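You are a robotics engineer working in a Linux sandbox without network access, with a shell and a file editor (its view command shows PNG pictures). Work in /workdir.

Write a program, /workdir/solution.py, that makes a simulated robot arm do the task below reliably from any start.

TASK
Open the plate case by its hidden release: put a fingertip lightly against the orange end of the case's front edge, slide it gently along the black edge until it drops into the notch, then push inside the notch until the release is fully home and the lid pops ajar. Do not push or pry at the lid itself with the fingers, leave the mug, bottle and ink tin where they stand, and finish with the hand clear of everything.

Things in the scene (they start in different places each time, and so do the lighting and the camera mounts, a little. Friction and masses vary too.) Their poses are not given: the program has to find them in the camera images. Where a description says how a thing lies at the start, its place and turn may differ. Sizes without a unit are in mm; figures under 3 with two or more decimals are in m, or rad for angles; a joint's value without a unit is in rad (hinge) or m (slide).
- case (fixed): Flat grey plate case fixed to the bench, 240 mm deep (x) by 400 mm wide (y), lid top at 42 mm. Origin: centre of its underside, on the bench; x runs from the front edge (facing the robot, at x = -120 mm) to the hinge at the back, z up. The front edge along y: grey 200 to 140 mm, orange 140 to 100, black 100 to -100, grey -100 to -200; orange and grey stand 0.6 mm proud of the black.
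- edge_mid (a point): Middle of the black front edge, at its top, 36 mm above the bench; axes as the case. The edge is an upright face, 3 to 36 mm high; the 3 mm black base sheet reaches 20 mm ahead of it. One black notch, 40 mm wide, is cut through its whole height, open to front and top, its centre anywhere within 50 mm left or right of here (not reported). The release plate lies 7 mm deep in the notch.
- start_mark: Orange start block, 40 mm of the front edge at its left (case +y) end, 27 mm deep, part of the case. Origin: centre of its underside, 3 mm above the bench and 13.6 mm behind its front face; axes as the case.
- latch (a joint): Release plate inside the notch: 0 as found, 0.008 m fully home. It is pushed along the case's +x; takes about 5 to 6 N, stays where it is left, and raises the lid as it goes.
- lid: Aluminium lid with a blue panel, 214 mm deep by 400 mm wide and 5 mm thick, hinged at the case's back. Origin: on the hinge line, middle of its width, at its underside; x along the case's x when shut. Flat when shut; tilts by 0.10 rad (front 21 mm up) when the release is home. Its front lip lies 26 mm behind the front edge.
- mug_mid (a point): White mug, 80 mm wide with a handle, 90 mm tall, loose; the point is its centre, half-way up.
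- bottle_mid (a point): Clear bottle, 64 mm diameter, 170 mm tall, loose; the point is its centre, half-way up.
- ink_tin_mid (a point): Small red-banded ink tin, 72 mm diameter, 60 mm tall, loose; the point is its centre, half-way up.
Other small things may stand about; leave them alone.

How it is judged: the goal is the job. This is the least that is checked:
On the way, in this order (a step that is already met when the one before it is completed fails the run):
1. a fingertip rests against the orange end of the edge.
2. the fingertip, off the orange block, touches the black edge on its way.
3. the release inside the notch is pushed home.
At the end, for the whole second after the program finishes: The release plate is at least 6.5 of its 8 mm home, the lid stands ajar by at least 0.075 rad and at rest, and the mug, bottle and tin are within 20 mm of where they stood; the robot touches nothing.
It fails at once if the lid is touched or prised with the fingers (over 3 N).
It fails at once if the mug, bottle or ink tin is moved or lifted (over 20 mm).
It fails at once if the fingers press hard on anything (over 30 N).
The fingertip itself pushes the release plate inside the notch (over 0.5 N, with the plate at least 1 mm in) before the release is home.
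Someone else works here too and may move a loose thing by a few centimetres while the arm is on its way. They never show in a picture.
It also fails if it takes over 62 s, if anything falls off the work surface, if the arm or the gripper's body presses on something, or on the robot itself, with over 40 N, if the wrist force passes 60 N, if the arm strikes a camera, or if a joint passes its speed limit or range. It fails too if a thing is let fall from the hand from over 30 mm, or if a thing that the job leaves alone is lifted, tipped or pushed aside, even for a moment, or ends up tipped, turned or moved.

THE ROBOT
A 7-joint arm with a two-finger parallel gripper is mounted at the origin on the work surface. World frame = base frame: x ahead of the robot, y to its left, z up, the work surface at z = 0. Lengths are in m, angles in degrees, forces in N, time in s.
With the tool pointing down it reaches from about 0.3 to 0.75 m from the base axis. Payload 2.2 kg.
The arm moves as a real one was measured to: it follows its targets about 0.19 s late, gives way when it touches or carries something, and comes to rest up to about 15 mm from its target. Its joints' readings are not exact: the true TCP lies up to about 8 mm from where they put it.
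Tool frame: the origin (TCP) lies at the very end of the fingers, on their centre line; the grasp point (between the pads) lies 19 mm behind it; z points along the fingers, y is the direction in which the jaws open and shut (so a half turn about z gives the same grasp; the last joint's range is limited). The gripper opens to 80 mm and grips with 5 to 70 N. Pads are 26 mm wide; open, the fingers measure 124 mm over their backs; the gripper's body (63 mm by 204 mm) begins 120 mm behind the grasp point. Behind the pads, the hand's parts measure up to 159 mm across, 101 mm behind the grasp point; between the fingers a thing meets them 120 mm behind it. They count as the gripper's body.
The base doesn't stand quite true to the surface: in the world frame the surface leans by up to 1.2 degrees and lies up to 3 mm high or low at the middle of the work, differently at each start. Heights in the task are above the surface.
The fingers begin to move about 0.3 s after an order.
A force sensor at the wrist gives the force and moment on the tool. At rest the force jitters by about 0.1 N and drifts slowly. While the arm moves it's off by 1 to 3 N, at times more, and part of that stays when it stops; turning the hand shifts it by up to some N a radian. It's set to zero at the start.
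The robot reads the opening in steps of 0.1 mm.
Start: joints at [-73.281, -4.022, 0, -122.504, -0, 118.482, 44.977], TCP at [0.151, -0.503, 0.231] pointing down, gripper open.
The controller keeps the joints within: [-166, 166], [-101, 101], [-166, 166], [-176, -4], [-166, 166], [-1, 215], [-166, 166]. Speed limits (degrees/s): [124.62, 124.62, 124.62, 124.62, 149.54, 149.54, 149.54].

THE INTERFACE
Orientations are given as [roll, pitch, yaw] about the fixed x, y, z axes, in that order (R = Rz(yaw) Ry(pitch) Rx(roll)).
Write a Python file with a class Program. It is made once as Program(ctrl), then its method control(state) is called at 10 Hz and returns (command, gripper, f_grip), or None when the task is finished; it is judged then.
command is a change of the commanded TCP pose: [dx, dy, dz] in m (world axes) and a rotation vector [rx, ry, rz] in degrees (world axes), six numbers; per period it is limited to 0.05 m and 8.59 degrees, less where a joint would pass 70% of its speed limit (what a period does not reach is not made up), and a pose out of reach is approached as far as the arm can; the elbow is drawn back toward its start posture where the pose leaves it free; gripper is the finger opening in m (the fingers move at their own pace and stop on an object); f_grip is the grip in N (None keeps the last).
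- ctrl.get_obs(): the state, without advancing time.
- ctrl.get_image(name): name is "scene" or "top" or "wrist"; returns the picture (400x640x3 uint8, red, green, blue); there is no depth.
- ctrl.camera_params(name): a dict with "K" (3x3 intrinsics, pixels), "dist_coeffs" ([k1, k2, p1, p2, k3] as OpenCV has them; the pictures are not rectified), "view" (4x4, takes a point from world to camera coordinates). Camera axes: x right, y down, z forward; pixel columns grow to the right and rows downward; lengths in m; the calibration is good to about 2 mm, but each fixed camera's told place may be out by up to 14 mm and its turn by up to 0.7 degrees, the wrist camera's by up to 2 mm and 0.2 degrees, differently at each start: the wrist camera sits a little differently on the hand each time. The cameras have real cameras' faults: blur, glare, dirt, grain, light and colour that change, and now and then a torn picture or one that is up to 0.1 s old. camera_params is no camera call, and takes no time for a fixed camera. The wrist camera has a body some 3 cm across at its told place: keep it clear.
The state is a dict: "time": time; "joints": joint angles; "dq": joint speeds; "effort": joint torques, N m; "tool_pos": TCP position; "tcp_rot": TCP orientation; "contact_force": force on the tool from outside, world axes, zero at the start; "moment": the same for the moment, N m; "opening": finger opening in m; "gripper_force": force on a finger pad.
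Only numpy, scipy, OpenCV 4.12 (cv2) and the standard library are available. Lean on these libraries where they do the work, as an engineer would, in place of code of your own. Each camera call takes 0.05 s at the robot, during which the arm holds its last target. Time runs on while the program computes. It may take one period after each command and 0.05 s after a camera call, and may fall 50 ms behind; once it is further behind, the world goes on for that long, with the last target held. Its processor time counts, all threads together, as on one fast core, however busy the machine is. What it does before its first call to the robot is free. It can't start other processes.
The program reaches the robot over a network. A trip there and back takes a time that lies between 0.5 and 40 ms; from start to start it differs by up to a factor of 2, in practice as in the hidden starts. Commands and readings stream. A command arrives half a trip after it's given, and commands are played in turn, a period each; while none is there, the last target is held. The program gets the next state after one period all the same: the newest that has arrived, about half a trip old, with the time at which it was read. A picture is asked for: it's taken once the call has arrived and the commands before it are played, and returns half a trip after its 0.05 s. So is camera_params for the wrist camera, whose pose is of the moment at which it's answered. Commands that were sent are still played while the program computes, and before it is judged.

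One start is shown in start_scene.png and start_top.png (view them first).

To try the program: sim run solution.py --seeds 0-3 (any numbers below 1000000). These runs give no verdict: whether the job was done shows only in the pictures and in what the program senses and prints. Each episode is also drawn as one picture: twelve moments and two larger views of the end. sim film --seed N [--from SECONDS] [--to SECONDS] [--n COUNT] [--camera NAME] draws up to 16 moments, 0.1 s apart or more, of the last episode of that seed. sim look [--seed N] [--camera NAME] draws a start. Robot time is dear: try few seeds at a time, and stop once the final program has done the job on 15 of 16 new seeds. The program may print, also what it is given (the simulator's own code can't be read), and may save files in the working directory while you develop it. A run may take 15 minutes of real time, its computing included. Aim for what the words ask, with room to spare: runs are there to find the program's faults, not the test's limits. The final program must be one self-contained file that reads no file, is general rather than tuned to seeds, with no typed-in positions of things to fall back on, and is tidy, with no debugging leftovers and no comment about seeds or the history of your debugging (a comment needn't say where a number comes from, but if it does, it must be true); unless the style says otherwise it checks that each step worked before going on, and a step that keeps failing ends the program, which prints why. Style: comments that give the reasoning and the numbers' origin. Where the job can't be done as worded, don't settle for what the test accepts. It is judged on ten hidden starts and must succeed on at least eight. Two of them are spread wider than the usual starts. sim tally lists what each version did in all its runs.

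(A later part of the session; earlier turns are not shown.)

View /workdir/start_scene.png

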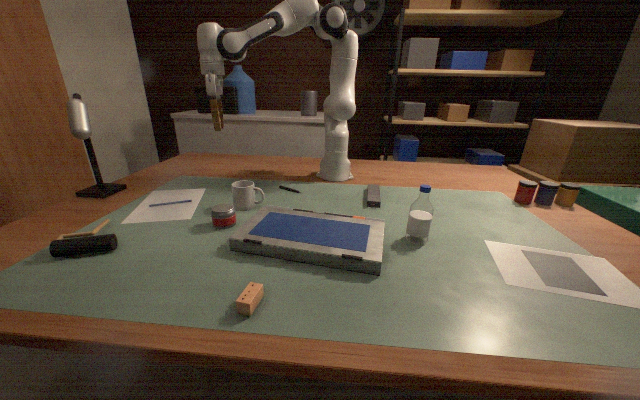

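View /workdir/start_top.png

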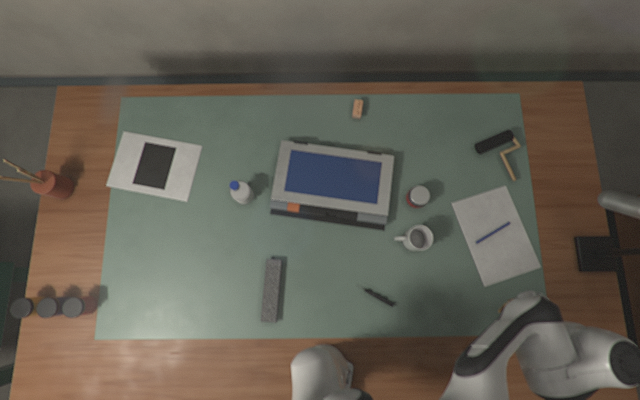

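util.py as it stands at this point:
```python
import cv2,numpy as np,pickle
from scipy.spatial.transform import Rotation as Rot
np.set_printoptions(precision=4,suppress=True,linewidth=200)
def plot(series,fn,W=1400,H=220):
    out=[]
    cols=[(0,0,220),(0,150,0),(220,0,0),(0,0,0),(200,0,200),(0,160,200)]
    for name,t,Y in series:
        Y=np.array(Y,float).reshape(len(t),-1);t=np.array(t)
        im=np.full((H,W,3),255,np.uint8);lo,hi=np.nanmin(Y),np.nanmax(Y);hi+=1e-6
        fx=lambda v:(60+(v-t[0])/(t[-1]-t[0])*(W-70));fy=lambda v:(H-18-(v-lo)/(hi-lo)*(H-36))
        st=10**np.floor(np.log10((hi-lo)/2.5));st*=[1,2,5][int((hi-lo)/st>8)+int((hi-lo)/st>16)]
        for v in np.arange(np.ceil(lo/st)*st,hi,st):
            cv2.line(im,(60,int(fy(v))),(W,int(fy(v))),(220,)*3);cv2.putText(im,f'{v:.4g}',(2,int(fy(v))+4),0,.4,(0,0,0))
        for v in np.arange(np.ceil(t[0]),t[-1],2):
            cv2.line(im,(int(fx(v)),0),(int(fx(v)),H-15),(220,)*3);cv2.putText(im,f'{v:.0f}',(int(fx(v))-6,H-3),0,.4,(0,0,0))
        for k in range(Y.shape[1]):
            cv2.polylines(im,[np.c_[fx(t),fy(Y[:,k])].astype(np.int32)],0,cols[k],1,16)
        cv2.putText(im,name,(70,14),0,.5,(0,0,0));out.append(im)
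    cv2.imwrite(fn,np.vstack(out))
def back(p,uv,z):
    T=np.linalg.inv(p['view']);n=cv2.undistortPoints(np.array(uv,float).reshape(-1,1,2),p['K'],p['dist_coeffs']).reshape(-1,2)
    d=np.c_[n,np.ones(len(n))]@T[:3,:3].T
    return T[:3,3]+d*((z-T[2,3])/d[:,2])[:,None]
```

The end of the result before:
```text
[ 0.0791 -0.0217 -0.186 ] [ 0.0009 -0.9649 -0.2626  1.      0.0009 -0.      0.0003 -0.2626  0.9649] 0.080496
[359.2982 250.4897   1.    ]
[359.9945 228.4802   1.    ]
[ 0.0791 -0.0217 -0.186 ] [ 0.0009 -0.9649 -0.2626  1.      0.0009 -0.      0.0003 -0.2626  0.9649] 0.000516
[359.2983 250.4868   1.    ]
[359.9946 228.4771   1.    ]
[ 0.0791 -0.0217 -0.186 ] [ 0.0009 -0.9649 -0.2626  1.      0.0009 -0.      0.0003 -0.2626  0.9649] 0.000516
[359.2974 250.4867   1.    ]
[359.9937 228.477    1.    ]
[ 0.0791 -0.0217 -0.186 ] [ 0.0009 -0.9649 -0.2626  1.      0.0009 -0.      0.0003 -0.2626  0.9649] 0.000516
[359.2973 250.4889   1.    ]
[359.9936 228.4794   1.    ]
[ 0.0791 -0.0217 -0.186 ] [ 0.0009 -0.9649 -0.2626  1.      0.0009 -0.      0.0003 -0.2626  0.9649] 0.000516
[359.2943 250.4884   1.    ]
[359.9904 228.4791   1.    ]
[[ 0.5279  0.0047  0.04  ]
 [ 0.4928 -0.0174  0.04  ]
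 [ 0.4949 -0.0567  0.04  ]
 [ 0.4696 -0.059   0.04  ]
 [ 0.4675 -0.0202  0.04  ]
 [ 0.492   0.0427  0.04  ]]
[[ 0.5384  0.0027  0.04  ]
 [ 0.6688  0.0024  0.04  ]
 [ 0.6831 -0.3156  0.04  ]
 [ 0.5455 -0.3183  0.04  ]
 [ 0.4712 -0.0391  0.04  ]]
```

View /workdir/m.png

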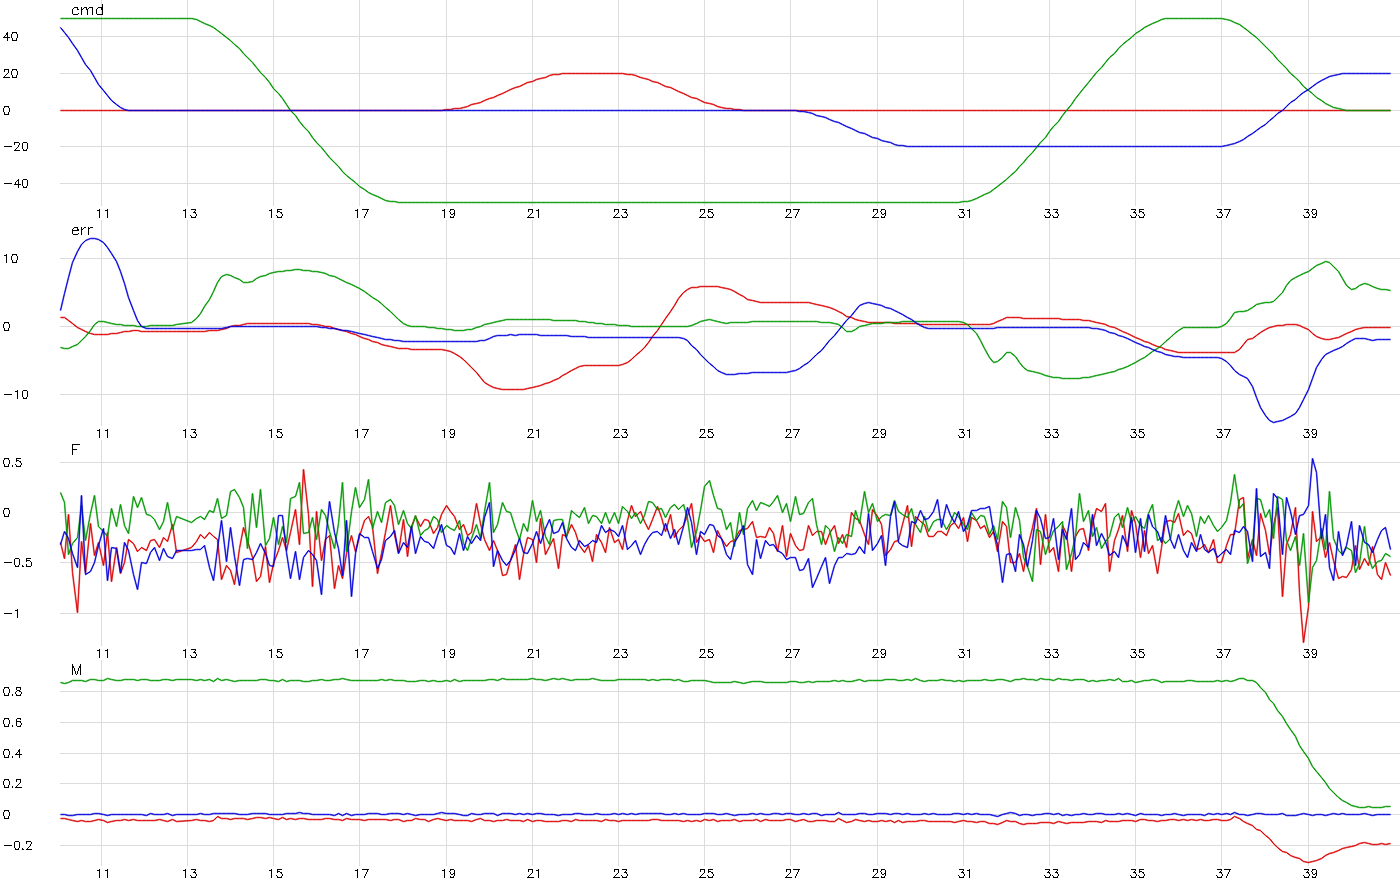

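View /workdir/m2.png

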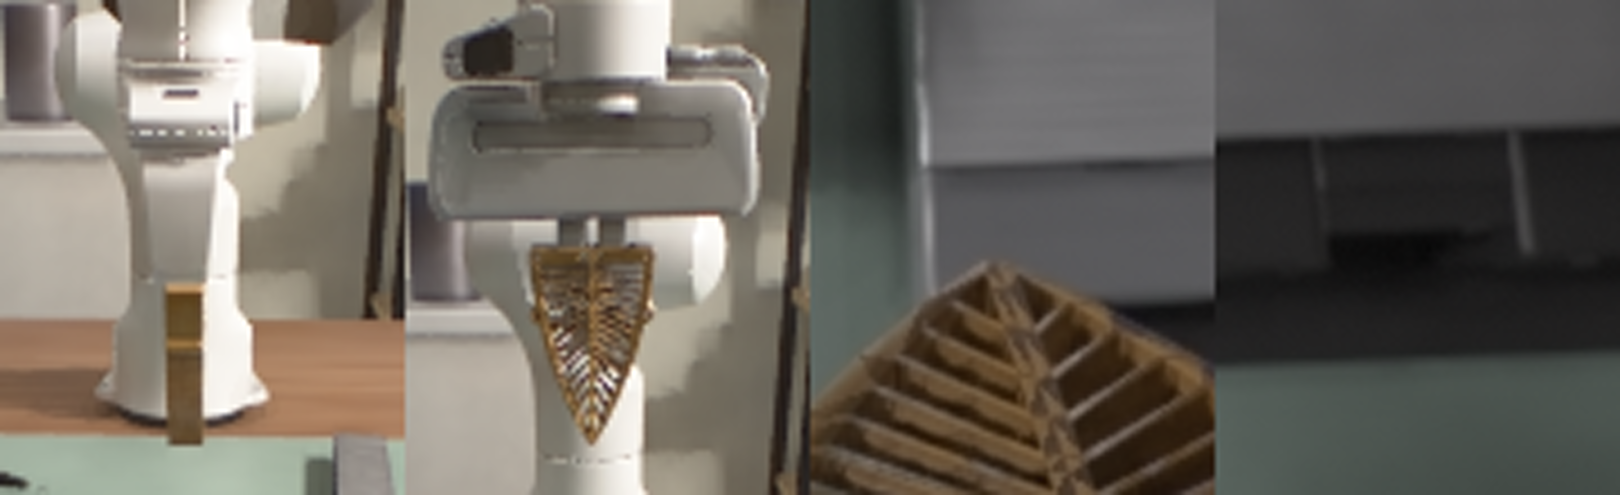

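```bash
cd /workdir; for s in $(seq 10 33); do sim look --seed $s --camera top >/dev/null; done; python3 -c "
from util import *
I=[cv2.imread(f'pics/look_{i}.png')[60:340,140:520] for i in range(8,32)]
cv2.imwrite('m.png',np.vstack([np.hstack(I[4*k:4*k+4]) for k in range(6)]))
log,sh=pickle.load(open('d/ex1.pkl','rb'))
cv2.imwrite('m2.png',cv2.resize(sh[5][1][:200,280:,::-1],None,fx=4,fy=4,interpolation=cv2.INTER_CUBIC))
"
```

View /workdir/m.png

View /workdir/m2.png

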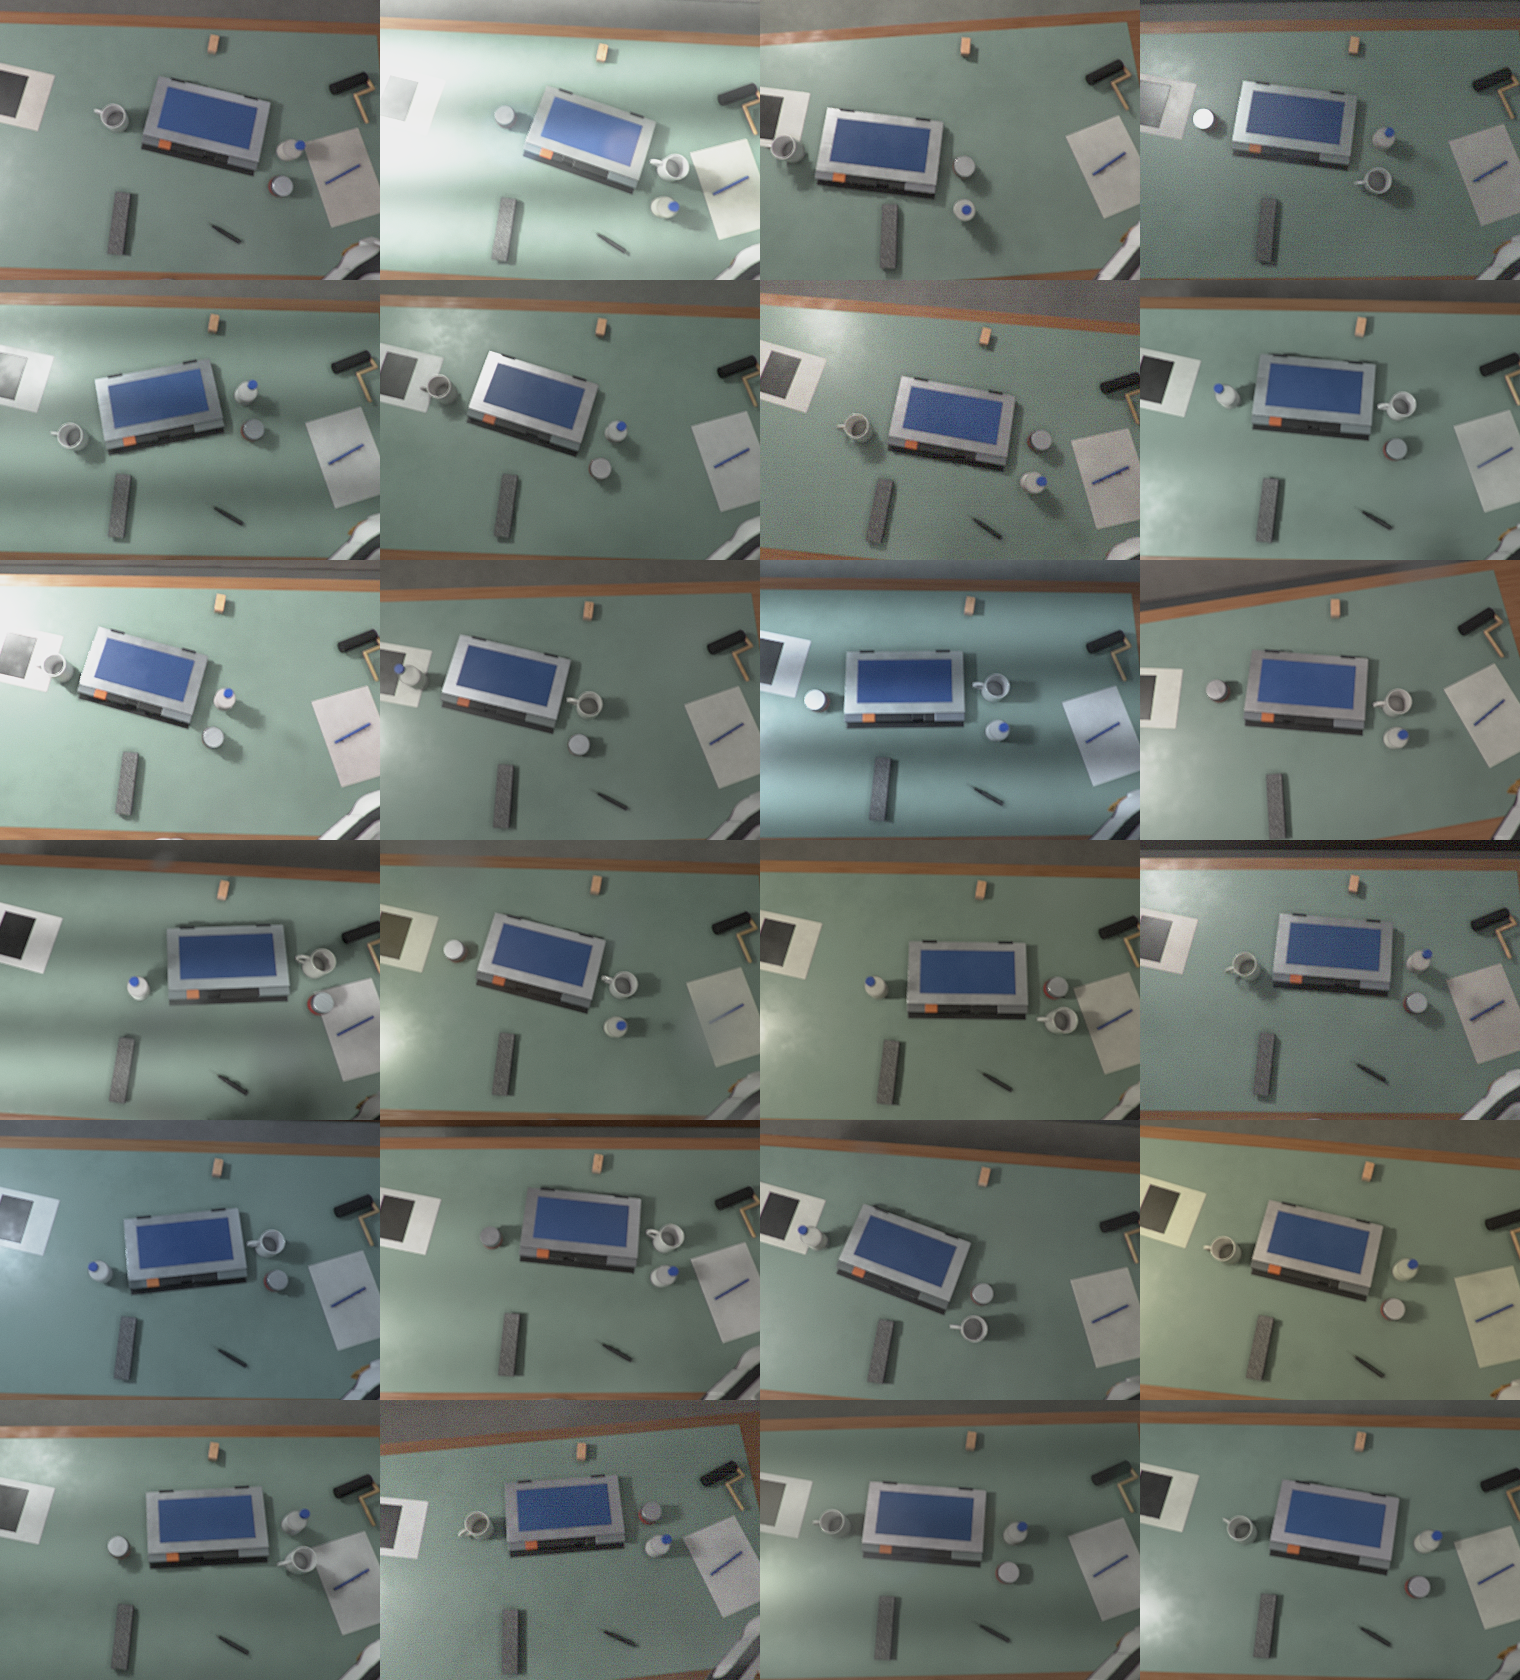

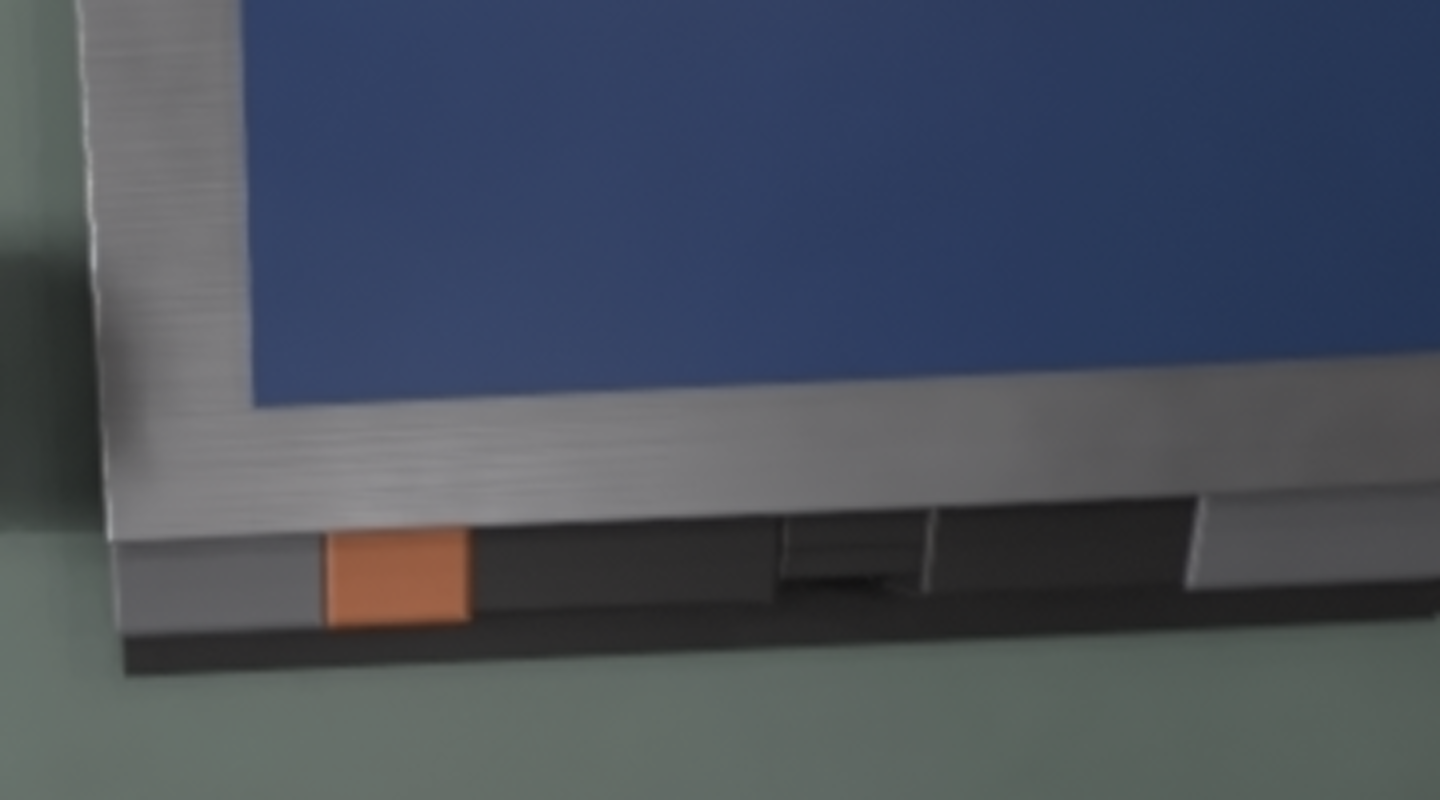

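```bash
cd /workdir; python3 -c "
from util import *
log,sh=pickle.load(open('d/ex1.pkl','rb'))
f=lambda u,v:[280+(u+.5)/4-.5,(v+.5)/4-.5]
print(back(sh[5][2],[f(254,407),f(1439,352),f(108,541),f(1439,483)],.042))
print(back(sh[5][2],[f(327,532),f(471,526),f(472,621),f(328,627),f(1188,589)],.036))
a=cv2.resize(sh[5][1][220:390,170:290,::-1],None,fx=5,fy=5,interpolation=cv2.INTER_CUBIC)
b=cv2.resize(sh[14][1][0:170,130:250,::-1],None,fx=5,fy=5,interpolation=cv2.INTER_CUBIC)
c=cv2.resize(cv2.imread('pics/look_10.png')[190:360,190:310],None,fx=5,fy=5,interpolation=cv2.INTER_CUBIC)
cv2.imwrite('m2.png',np.hstack([a,b,c]))
cv2.imwrite('m.png',cv2.resize(cv2.imread('start_scene.png')[170:230,330:420],None,fx=10,fy=10,interpolation=cv2.INTER_CUBIC))
"
```

View /workdir/m2.png

View /workdir/m.png

```text
[[ 0.5275  0.0026  0.042 ]
 [ 0.5402 -0.3081  0.042 ]
 [ 0.4923  0.0419  0.042 ]
 [ 0.5066 -0.3162  0.042 ]]
[[ 0.4939 -0.0182  0.036 ]
 [ 0.4955 -0.0578  0.036 ]
 [ 0.4692 -0.0594  0.036 ]
 [ 0.4676 -0.0191  0.036 ]
 [ 0.4778 -0.2593  0.036 ]]
```

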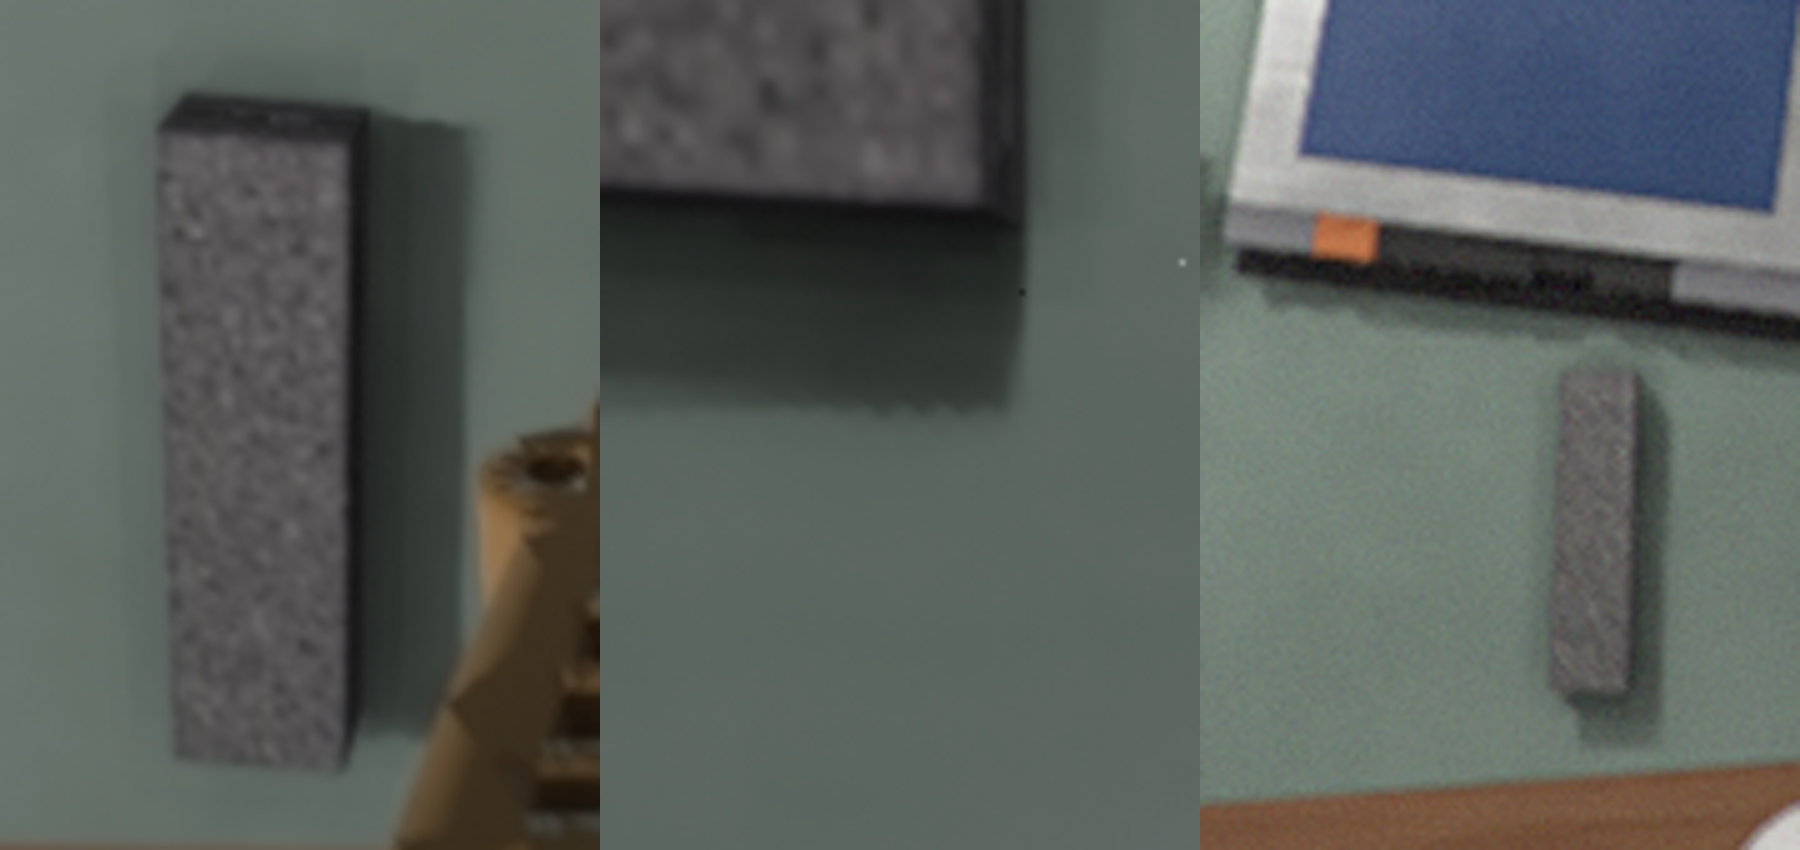

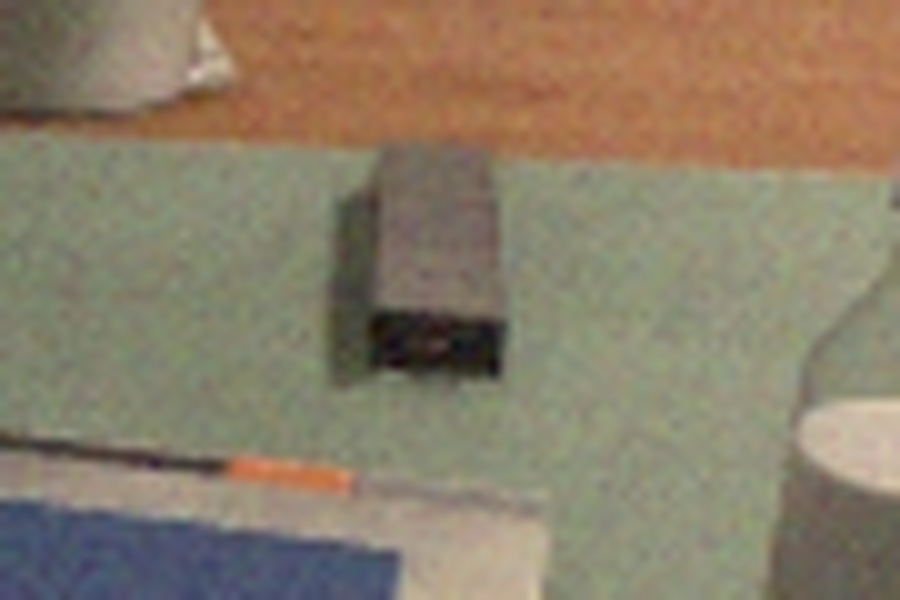

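```bash
cd /workdir; cat > solution.py <<'E'
"""Open the plate case by its hidden release.

The cameras find the case; the notch is found by touch.  The shut fingers rest
on the orange block, slide along the black edge with a light force until they
drop into the notch, and push the release home.  A last look confirms the lid.

Positions on the case are in the EDGE FRAME: origin on the bench under the middle
of the black edge, x into the case, y along the edge toward the orange block, z up.
Units are m, N, s and rad.
"""
from collections import deque

import cv2
import numpy as np
from scipy.ndimage import gaussian_filter1d, map_coordinates
from scipy.optimize import least_squares
from scipy.spatial.transform import Rotation

DT = 0.1

# ---- The case, from the task's description -----------------------------------
LID_TOP = 0.042
EDGE_TOP = 0.036
HINGE = np.array([0.240, 0.0, 0.037])
ORANGE_MID = np.array([0.013, 0.120, EDGE_TOP])     # middle of the block's top
NOTCH_WIDTH = 0.040
NOTCH_RANGE = 0.050
HOME_DEPTH = 0.015              # the plate lies 7 mm deep and travels 8 mm
# The blue panel is not dimensioned in the task.  Measured in wrist pictures, it
# lies 37 mm in from the lid's lip and back, and 40 mm in from its sides.
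PANEL = np.array([[0.063, -0.160, LID_TOP], [0.203, -0.160, LID_TOP],
                  [0.203, 0.160, LID_TOP], [0.063, 0.160, LID_TOP]])
PANEL_SIZE = np.ptp(PANEL, axis=0)[:2]

# ---- How the hand is held ----------------------------------------------------
# Jaws along the edge: shut, the fingers then form a point that enters the notch
# with room on both sides.  Pitched 12 degrees, only their front corner touches
# the edge and their flank leans away from the rising lid.  Leaned 8 degrees away
# from the orange end, the 204 mm body stays within the case's width, so it misses
# the mug, bottle and tin beside the case even if someone has shifted them.
HAND = Rotation.from_euler("xyx", [180, -12, 8], degrees=True)
TIP = np.array([0.013, 0.0, 0.0])   # that front corner in the tool frame: half a pad
GRIP = 40.0
WORK_HEIGHT = 0.023     # 13 mm under the edge's top; the rear corner is 14 mm over the base sheet
CLEAR_HEIGHT = 0.085    # over the raised lid's lip (63 mm), with room for the arm's sag
STAND_OFF = 0.010       # small, because other things may lie close in front of the case
# From 0.42 m the wrist camera sees the whole panel beyond the fingertips, and the
# fingers are then about 0.26 m up, well over the 170 mm bottle.
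VIEW_POINT = np.array([0.040, 0.0, LID_TOP])
VIEW_RANGE = 0.42

# ---- Touch -------------------------------------------------------------------
TOUCH_FORCE = 1.5
SLIDE_FORCE = 3.0
HOME_FORCE = 12.0
MAX_FORCE = 20.0
SLIDE_SPEED = 0.015
CREEP_SPEED = 0.007
FORCE_GAIN = 0.002
SERVO_GAIN = 1.5
DROP_DEPTH = 0.0035
AJAR = 0.085


class StepFailed(Exception):
    """A step did not work; the message says why."""


class Frame:
    """A rigid frame, given by its origin and rotation in the world."""

    def __init__(self, origin, rot):
        self.origin, self.rot = np.asarray(origin, float), rot

    def to_world(self, points):
        return self.origin + self.rot.apply(points)

    def to_local(self, points):
        return self.rot.inv().apply(points - self.origin)

    def nudged(self, change):
        """This frame shifted by change[:3] and turned by change[3:], in its own axes."""
        return Frame(self.to_world(change[:3]), self.rot * Rotation.from_rotvec(change[3:]))


class Picture:
    """A picture from a camera at rest, with its calibration."""

    def __init__(self, image, params):
        self.K, self.dist = np.array(params["K"]), np.array(params["dist_coeffs"])
        pose = np.linalg.inv(params["view"])
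        self.camera = Frame(pose[:3, 3], Rotation.from_matrix(pose[:3, :3]))
        # Colour ratios do not change with brightness; the offset calms dark grain.
        smooth = cv2.GaussianBlur(image.astype(np.float32), (0, 0), 1.0)
        red, green, blue = cv2.split(np.log(smooth + 10))
        self.blueness = blue - (red + green) / 2
        self.redness = red - blue

    def project(self, points):
        zero = np.zeros(3)
        return cv2.projectPoints(self.camera.to_local(points), zero, zero, self.K, self.dist)[0][:, 0]

    def on_plane(self, pixels, height):
        flat = cv2.undistortPoints(pixels.astype(float).reshape(-1, 1, 2), self.K, self.dist)[:, 0]
        rays = self.camera.rot.apply(np.c_[flat, np.ones(len(flat))])
        return self.camera.origin + rays * (height - self.camera.origin[2]) / rays[:, 2:]


def sample(channel, pixels):
    return map_coordinates(channel, [pixels[..., 1], pixels[..., 0]], order=1, mode="nearest")


def find_case(picture):
    """Rough edge frame, from the blue patch that has the panel's shape and size.

    The light's colour varies, so a range of thresholds is tried.
    """
    best_misfit, best = 0.35, None
    for level in np.arange(0.05, 0.85, 0.05):
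        mask = cv2.morphologyEx(np.uint8(picture.blueness > level), cv2.MORPH_OPEN, np.ones((5, 5)))
        for contour in cv2.findContours(mask, cv2.RETR_LIST, cv2.CHAIN_APPROX_SIMPLE)[0]:
            if cv2.contourArea(contour) < 1500:     # the panel covers about 4000 px from the top
                continue
            outline = picture.on_plane(contour, LID_TOP)[:, :2].astype(np.float32)
            centre, size, angle = cv2.minAreaRect(outline)
            fill = cv2.contourArea(outline) / np.prod(size)
            misfit = np.abs(np.sort(size) / PANEL_SIZE - 1).sum() + 1 - fill
            if misfit < best_misfit:
                best_misfit, best = misfit, (centre, angle + 90 * (size[0] > size[1]))
    if best is None:
        raise StepFailed("no blue panel in the picture")
    centre, angle = best
    # The panel is symmetric; the front edge is the side that faces the robot.
    rot = Rotation.from_euler("z", (angle + 90) % 180 - 90, degrees=True)
    return Frame(np.r_[centre, LID_TOP] - rot.apply(PANEL.mean(axis=0)), rot)


def fit_panel(picture, place, prior):
    """Fit a model to the panel's outline and return its parameters.

    place(parameters, points) takes points of the shut lid to the world, and
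    prior weights each parameter's pull toward zero, in pixels per unit.
    """
    share = np.linspace(0.06, 0.94, 24)[:, None, None]
    sides = np.roll(PANEL, -1, axis=0) - PANEL
    points = (PANEL + share * sides).reshape(-1, 3)
    outward = np.tile(np.cross(sides, [0, 0, 1]), (len(share), 1))
    parameters = np.zeros(len(prior))
    for reach in (16, 5):       # pixels searched to either side: coarse, then fine
        pixels = picture.project(place(parameters, points))
        normals = picture.project(place(parameters, points + 0.01 * outward)) - pixels
        normals /= np.linalg.norm(normals, axis=1, keepdims=True)
        steps = np.arange(-reach, reach + 0.1, 0.25)
        profiles = sample(picture.blueness, pixels[:, None] + steps[:, None] * normals[:, None])
        slopes = gaussian_filter1d(profiles, 4, axis=1, order=1, mode="nearest")
        found = pixels + steps[slopes.argmin(axis=1), None] * normals

        def residuals(trial):
            gaps = ((picture.project(place(trial, points)) - found) * normals).sum(axis=1)
            return np.r_[gaps, prior * trial]

        fit = least_squares(residuals, parameters, loss="soft_l1", f_scale=0.5, x_scale=0.01)
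        parameters = fit.x
    # Glare or dirt may spoil part of the outline, but every side must be seen.
    agree = np.abs(fit.fun[:len(points)]).reshape(-1, 4) < 1.5
    if agree.mean() < 0.7 or agree.mean(axis=0).min() < 0.3:
        raise StepFailed("the panel's outline does not fit the picture")
    return parameters


def measure_case(picture):
    """Edge frame from a wrist picture; the panel's apparent size gives its height."""
    rough = find_case(picture)
    lean_prior = np.array([0, 0, 0, 60, 60, 0])     # a degree of lean counts as a pixel
    case = rough.nudged(fit_panel(picture, lambda p, points: rough.nudged(p).to_world(points), lean_prior))
    spots = np.array([ORANGE_MID, ORANGE_MID + [0, 0.045, 0]])
    orange, grey = sample(picture.redness, picture.project(case.to_world(spots)))
    if orange - grey < 0.15:
        raise StepFailed("the orange block is not where the panel puts it")
    return case


def measure_lid(picture, case):
    """The lid's angle about its hinge."""
    def place(p, points):
        raised = HINGE + Rotation.from_rotvec([0, p[0], 0]).apply(points - HINGE)
        return case.to_world(raised + p[1:])

    # The small shift allows for the arm not returning to exactly the same pose.
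    return fit_panel(picture, place, np.array([0, 300, 300, 300]))[0]


class Program:
    """Each step is a generator that yields one command per control period."""

    def __init__(self, ctrl):
        self.ctrl = ctrl
        self.state = ctrl.get_obs()
        # The commanded pose, kept as the fingertip's position and the hand's rotation.
        self.target, self.target_rot = self.tip_in_world(), self.tool_rot()
        self.case = None
        self.force_zero = np.zeros(3)
        self.script = self.run()

    def control(self, state):
        self.state = state
        command = next(self.script, None)
        return None if command is None else (command, 0.0, GRIP)

    # ---- Sensing -------------------------------------------------------------
    def tool_rot(self):
        return Rotation.from_euler("xyz", self.state["tcp_rot"], degrees=True)

    def tip_in_world(self):
        return self.state["tool_pos"] + self.tool_rot().apply(TIP)

    def tip(self):
        return self.case.to_local(self.tip_in_world())

    def force(self):
        """Force that the finger exerts, in the edge frame's axes."""
        return self.case.rot.inv().apply(self.force_zero - self.state["contact_force"])

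    def look(self, camera, interpret):
        """Interpret a picture, with up to three tries."""
        for tries_left in (2, 1, 0):
            # The median of three frames removes a torn one and some of the grain.
            image = np.median([self.ctrl.get_image(camera) for _ in range(3)], axis=0)
            try:
                return interpret(Picture(image, self.ctrl.camera_params(camera)))
            except StepFailed as failure:
                if not tries_left:
                    raise StepFailed(f"{camera} camera: {failure}")
            yield from self.hold(0.3)

    # ---- Moving --------------------------------------------------------------
    def command(self, target, rot):
        """The change of TCP pose that takes the commanded fingertip to target."""
        shift = target - rot.apply(TIP) - (self.target - self.target_rot.apply(TIP))
        turn = (rot * self.target_rot.inv()).as_rotvec(degrees=True)
        self.target, self.target_rot = target, rot
        return np.r_[shift, turn]

    def hold(self, seconds):
        for _ in range(round(seconds / DT)):
            yield np.zeros(6)

    def travel(self, goal, seconds):
        """A smooth straight move through free space, to a point in the edge frame."""
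        start, start_rot = self.target, self.target_rot
        way = self.case.to_world(goal) - start
        turn = (self.case.rot * HAND * start_rot.inv()).as_rotvec()
        for u in np.linspace(0, 1, round(seconds / DT) + 1)[1:]:
            s = u * u * (3 - 2 * u)
            yield self.command(start + s * way, Rotation.from_rotvec(s * turn) * start_rot)

    def drive(self, velocity):
        """One period at a velocity in the edge frame, under a force guard."""
        if np.linalg.norm(self.force()) > MAX_FORCE:
            raise StepFailed(f"the finger met over {MAX_FORCE:.0f} N")
        return self.command(self.target + self.case.rot.apply(velocity) * DT, self.target_rot)

    def toward(self, goal, speed=0.02):
        """Velocity that brings the measured tip to goal, whatever the joints' friction."""
        return np.clip(SERVO_GAIN * (np.asarray(goal) - self.tip()), -speed, speed)

    def pressing(self, force):
        """Velocity into the case that brings the contact to the given force."""
        return np.clip(FORCE_GAIN * (force - self.force()[0]), -2 * CREEP_SPEED, CREEP_SPEED)

    def within(self, seconds, complaint):
        """Count off control periods; running out of them fails the step."""
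        yield from range(round(seconds / DT))
        raise StepFailed(complaint)

    def zero_force(self):
        readings = []
        for command in self.hold(0.5):
            yield command
            readings.append(self.state["contact_force"])
        self.force_zero = np.mean(readings[1:], axis=0)

    # ---- The steps of the job ------------------------------------------------
    def go_to_view(self, seconds):
        """Aim the wrist camera at the panel and come to rest."""
        pose = np.linalg.inv(self.ctrl.camera_params("wrist")["view"])
        to_case = HAND * self.tool_rot().inv()
        axis, offset = to_case.apply([pose[:3, 2], pose[:3, 3] - self.tip_in_world()])
        self.view = VIEW_POINT - VIEW_RANGE * axis - offset
        yield from self.travel(self.view, seconds)
        yield from self.hold(0.8)

    def lower_in_front(self, y):
        """Bring the fingertip down just in front of the edge."""
        yield from self.travel([-STAND_OFF, y, CLEAR_HEIGHT], 2.0)
        yield from self.zero_force()
        goal = np.array([-STAND_OFF, y, WORK_HEIGHT])
        for _ in self.within(6, "the fingertip did not get down in front of the edge"):
            if np.abs(goal - self.tip()).max() < 0.002:
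                break
            if self.force()[2] < -5:
                raise StepFailed("the fingertip landed on something")
            yield self.drive(self.toward(goal, 0.035))
        yield from self.zero_force()

    def touch_orange(self):
        """Creep up to the orange block and rest on it; return the face's x."""
        goal = [0, ORANGE_MID[1], WORK_HEIGHT]
        resting = 0
        for _ in self.within(8, "the fingertip did not come to rest on the orange block"):
            if self.tip()[0] > 0.012:
                raise StepFailed("no edge where the camera saw it")
            resting = resting + 1 if self.force()[0] > TOUCH_FORCE else 0
            if resting * DT >= 1.0:
                return self.tip()[0]
            yield self.drive([self.pressing(SLIDE_FORCE), *self.toward(goal)[1:]])

    def slide_to_notch(self, face):
        """Follow the edge until the tip drops in; return the face's x and the notch's y."""
        trail = deque([(self.tip()[1], face)])
        for _ in self.within(22, "the fingertip stuck on its way along the edge"):
            x, y, z = self.tip()
            force = self.force()[0]
            behind = [(py, px) for py, px in trail if py > y + 0.010]
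            if behind:
                face = np.median([px for _, px in behind[-12:]])
            if x - face > DROP_DEPTH and y < NOTCH_RANGE + NOTCH_WIDTH / 2 + 0.005:
                return face, y - 0.010
            if y < -NOTCH_RANGE - NOTCH_WIDTH / 2:
                raise StepFailed("no notch along the black edge")
            if force > TOUCH_FORCE:
                trail.append((y, x))
            pace = np.clip(force / SLIDE_FORCE * 1.5, 0.25, 1)
            yield self.drive([self.pressing(SLIDE_FORCE), -pace * SLIDE_SPEED, SERVO_GAIN * (WORK_HEIGHT - z)])

    def push_release(self, face, y):
        """Centre the tip in the notch and push until the plate stops."""
        goal = [0, y, WORK_HEIGHT]
        for _ in self.within(4, "the fingertip did not reach the middle of the notch"):
            if abs(self.tip()[1] - y) < 0.003:
                break
            yield self.drive([self.pressing(TOUCH_FORCE), *self.toward(goal)[1:]])
        firm = 0
        for _ in self.within(8, "the release did not reach its stop"):
            firm = firm + 1 if self.force()[0] > HOME_FORCE - 1.5 else 0
            if firm * DT >= 0.6:
                break
            yield self.drive([self.pressing(HOME_FORCE), *self.toward(goal)[1:]])
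        print(f"pushed to {1e3 * (self.tip()[0] - face):.1f} mm deep with {self.force()[0]:.1f} N")

    def withdraw(self):
        """Back out of the notch, then rise to the viewing pose."""
        y = self.tip()[1]
        for _ in range(round(3 / DT)):
            if self.tip()[0] < -0.002:
                break
            velocity = [-0.025, *self.toward([0, y, WORK_HEIGHT])[1:]]
            yield self.command(self.target + self.case.rot.apply(velocity) * DT, self.target_rot)
        yield from self.travel([-STAND_OFF, y, CLEAR_HEIGHT], 1.0)
        yield from self.travel(self.view, 1.8)
        yield from self.hold(0.8)

    def run(self):
        try:
            self.case = yield from self.look("top", find_case)
            yield from self.go_to_view(3.5)
            self.case = yield from self.look("wrist", measure_case)
            yield from self.lower_in_front(ORANGE_MID[1])
            face = yield from self.touch_orange()
            face, notch = yield from self.slide_to_notch(face)
            yield from self.push_release(face, notch)
            yield from self.withdraw()
            angle = yield from self.look("wrist", lambda picture: measure_lid(picture, self.case))
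            print(f"lid at {angle:.3f} rad")
        except StepFailed as failure:
            print("Stopped:", failure)
E
cat > tail.py <<'E'

import pickle as _pk, time as _tm
_P=Program
class _C:
    def __init__(s,c): s.c=c; s.sh=[]
    def get_obs(s): return s.c.get_obs()
    def get_image(s,n): s.im=s.c.get_image(n); s.ims=getattr(s,'ims',[])+[s.im]; return s.im
    def camera_params(s,n):
        p=s.c.camera_params(n)
        if getattr(s,'ims',None): s.sh.append((n,s.ims,p)); s.ims=[]
        return p
class Program(_P):
    def __init__(s,c): s.L=[]; s.ph=None; super().__init__(_C(c))
    def control(s,st):
        r=super().control(st)
        g=s.script;names=[]
        while g is not None and hasattr(g,'gi_code'): names.append(g.gi_code.co_name); g=g.gi_yieldfrom
        ph='/'.join(names[1:])
        if s.case is not None:
            s.L.append(dict(t=st['time'],tip=s.tip(),cmd=s.case.to_local(s.target),F=s.force(),q=st['joints'],ph=ph,M=st['moment']))
            if ph!=s.ph and 'hold' not in ph and 'travel' not in ph: print(f"{st['time']:.1f} {ph} tip",np.round(s.tip()*1e3,1),'F',np.round(s.force(),1))
        s.ph=ph
        if r is None:
            fn=f"d/r_{int(_tm.time()*1000)%10**9}.pkl"
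            print(fn,'case',np.round(s.case.origin,4),np.round(s.case.rot.as_euler('xyz',degrees=True),2))
            _pk.dump((s.L,s.ctrl.sh,s.case.origin,s.case.rot.as_rotvec()),open(fn,'wb'))
        return r
E
cat > pl.py <<'E'
import sys
from util import *
L=pickle.load(open(sys.argv[1],'rb'))[0]
L=[l for l in L if l['tip'][2]<.05]
t=[l['t'] for l in L];P=np.array([l['tip'] for l in L])*1e3;C=np.array([l['cmd'] for l in L])*1e3
plot([('x',t,np.c_[P[:,0],C[:,0]]),('y',t,np.c_[P[:,1],C[:,1]]),('z',t,np.c_[P[:,2],C[:,2]]),('F',t,[l['F'] for l in L])],sys.argv[2] if len(sys.argv)>2 else 'm.png',H=260)
E
python3 -c "
from util import *
import solution as S,time
log,sh=pickle.load(open('d/ex1.pkl','rb'))
p=sh[0][2]
for i in list(range(1,7))+list(range(8,32)):
  t=time.time();c=S.find_case(S.Picture(cv2.imread(f'pics/look_{i}.png')[...,::-1],p));print(i,c.origin,c.rot.as_rotvec(degrees=True)[2].round(1),round(time.time()-t,3))
print(S.HAND.as_matrix())
"
```

```text
1 [0.4173 0.1691 0.    ] 19.0 0.025
2 [0.4424 0.1019 0.    ] -7.3 0.02
3 [ 0.4719 -0.1572  0.    ] 1.3 0.021
4 [0.5317 0.0343 0.    ] -18.2 0.021
5 [0.5171 0.0122 0.    ] -0.5 0.019
6 [ 0.4715 -0.0435  0.    ] -4.3 0.017
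8 [ 0.4756 -0.062   0.    ] -12.8 0.019
9 [ 0.4324 -0.064   0.    ] -17.9 0.018
10 [0.3714 0.213  0.    ] -5.4 0.019
11 [0.4718 0.0996 0.    ] -6.6 0.016
12 [0.4706 0.0471 0.    ] 12.5 0.018
13 [ 0.4811  0.1266 -0.    ] -16.1 0.017
14 [ 0.412  -0.0231  0.    ] -8.9 0.019
15 [0.5034 0.0322 0.    ] -4.5 0.022
16 [0.5015 0.1562 0.    ] -14.3 0.019
17 [ 0.4778  0.2119 -0.    ] -12.2 0.02
18 [0.4555 0.1202 0.    ] 1.3 0.022
19 [0.4486 0.0542 0.    ] -3.5 0.022
20 [ 0.4794 -0.1661  0.    ] 3.5 0.018
21 [0.4832 0.094  0.    ] -13.4 0.021
22 [ 0.4235 -0.0954  0.    ] 1.2 0.02
23 [ 0.5116 -0.0372  0.    ] -3.5 0.017
24 [ 0.4537 -0.0303  0.    ] 7.3 0.019
25 [ 0.5298 -0.0584  0.    ] -4.8 0.018
26 [0.4304 0.1643 0.    ] -19.6 0.019
27 [0.4585 0.0359 0.    ] -12.4 0.019
28 [ 0.47  -0.098  0.   ] 4.3 0.022
29 [ 0.5084 -0.0225  0.    ] 5.6 0.019
30 [0.4768 0.0611 0.    ] -3.4 0.018
31 [ 0.4701 -0.0301  0.    ] -8.7 0.018
[[ 0.9781 -0.      0.2079]
 [-0.0289 -0.9903  0.1361]
 [ 0.2059 -0.1392 -0.9686]]
```

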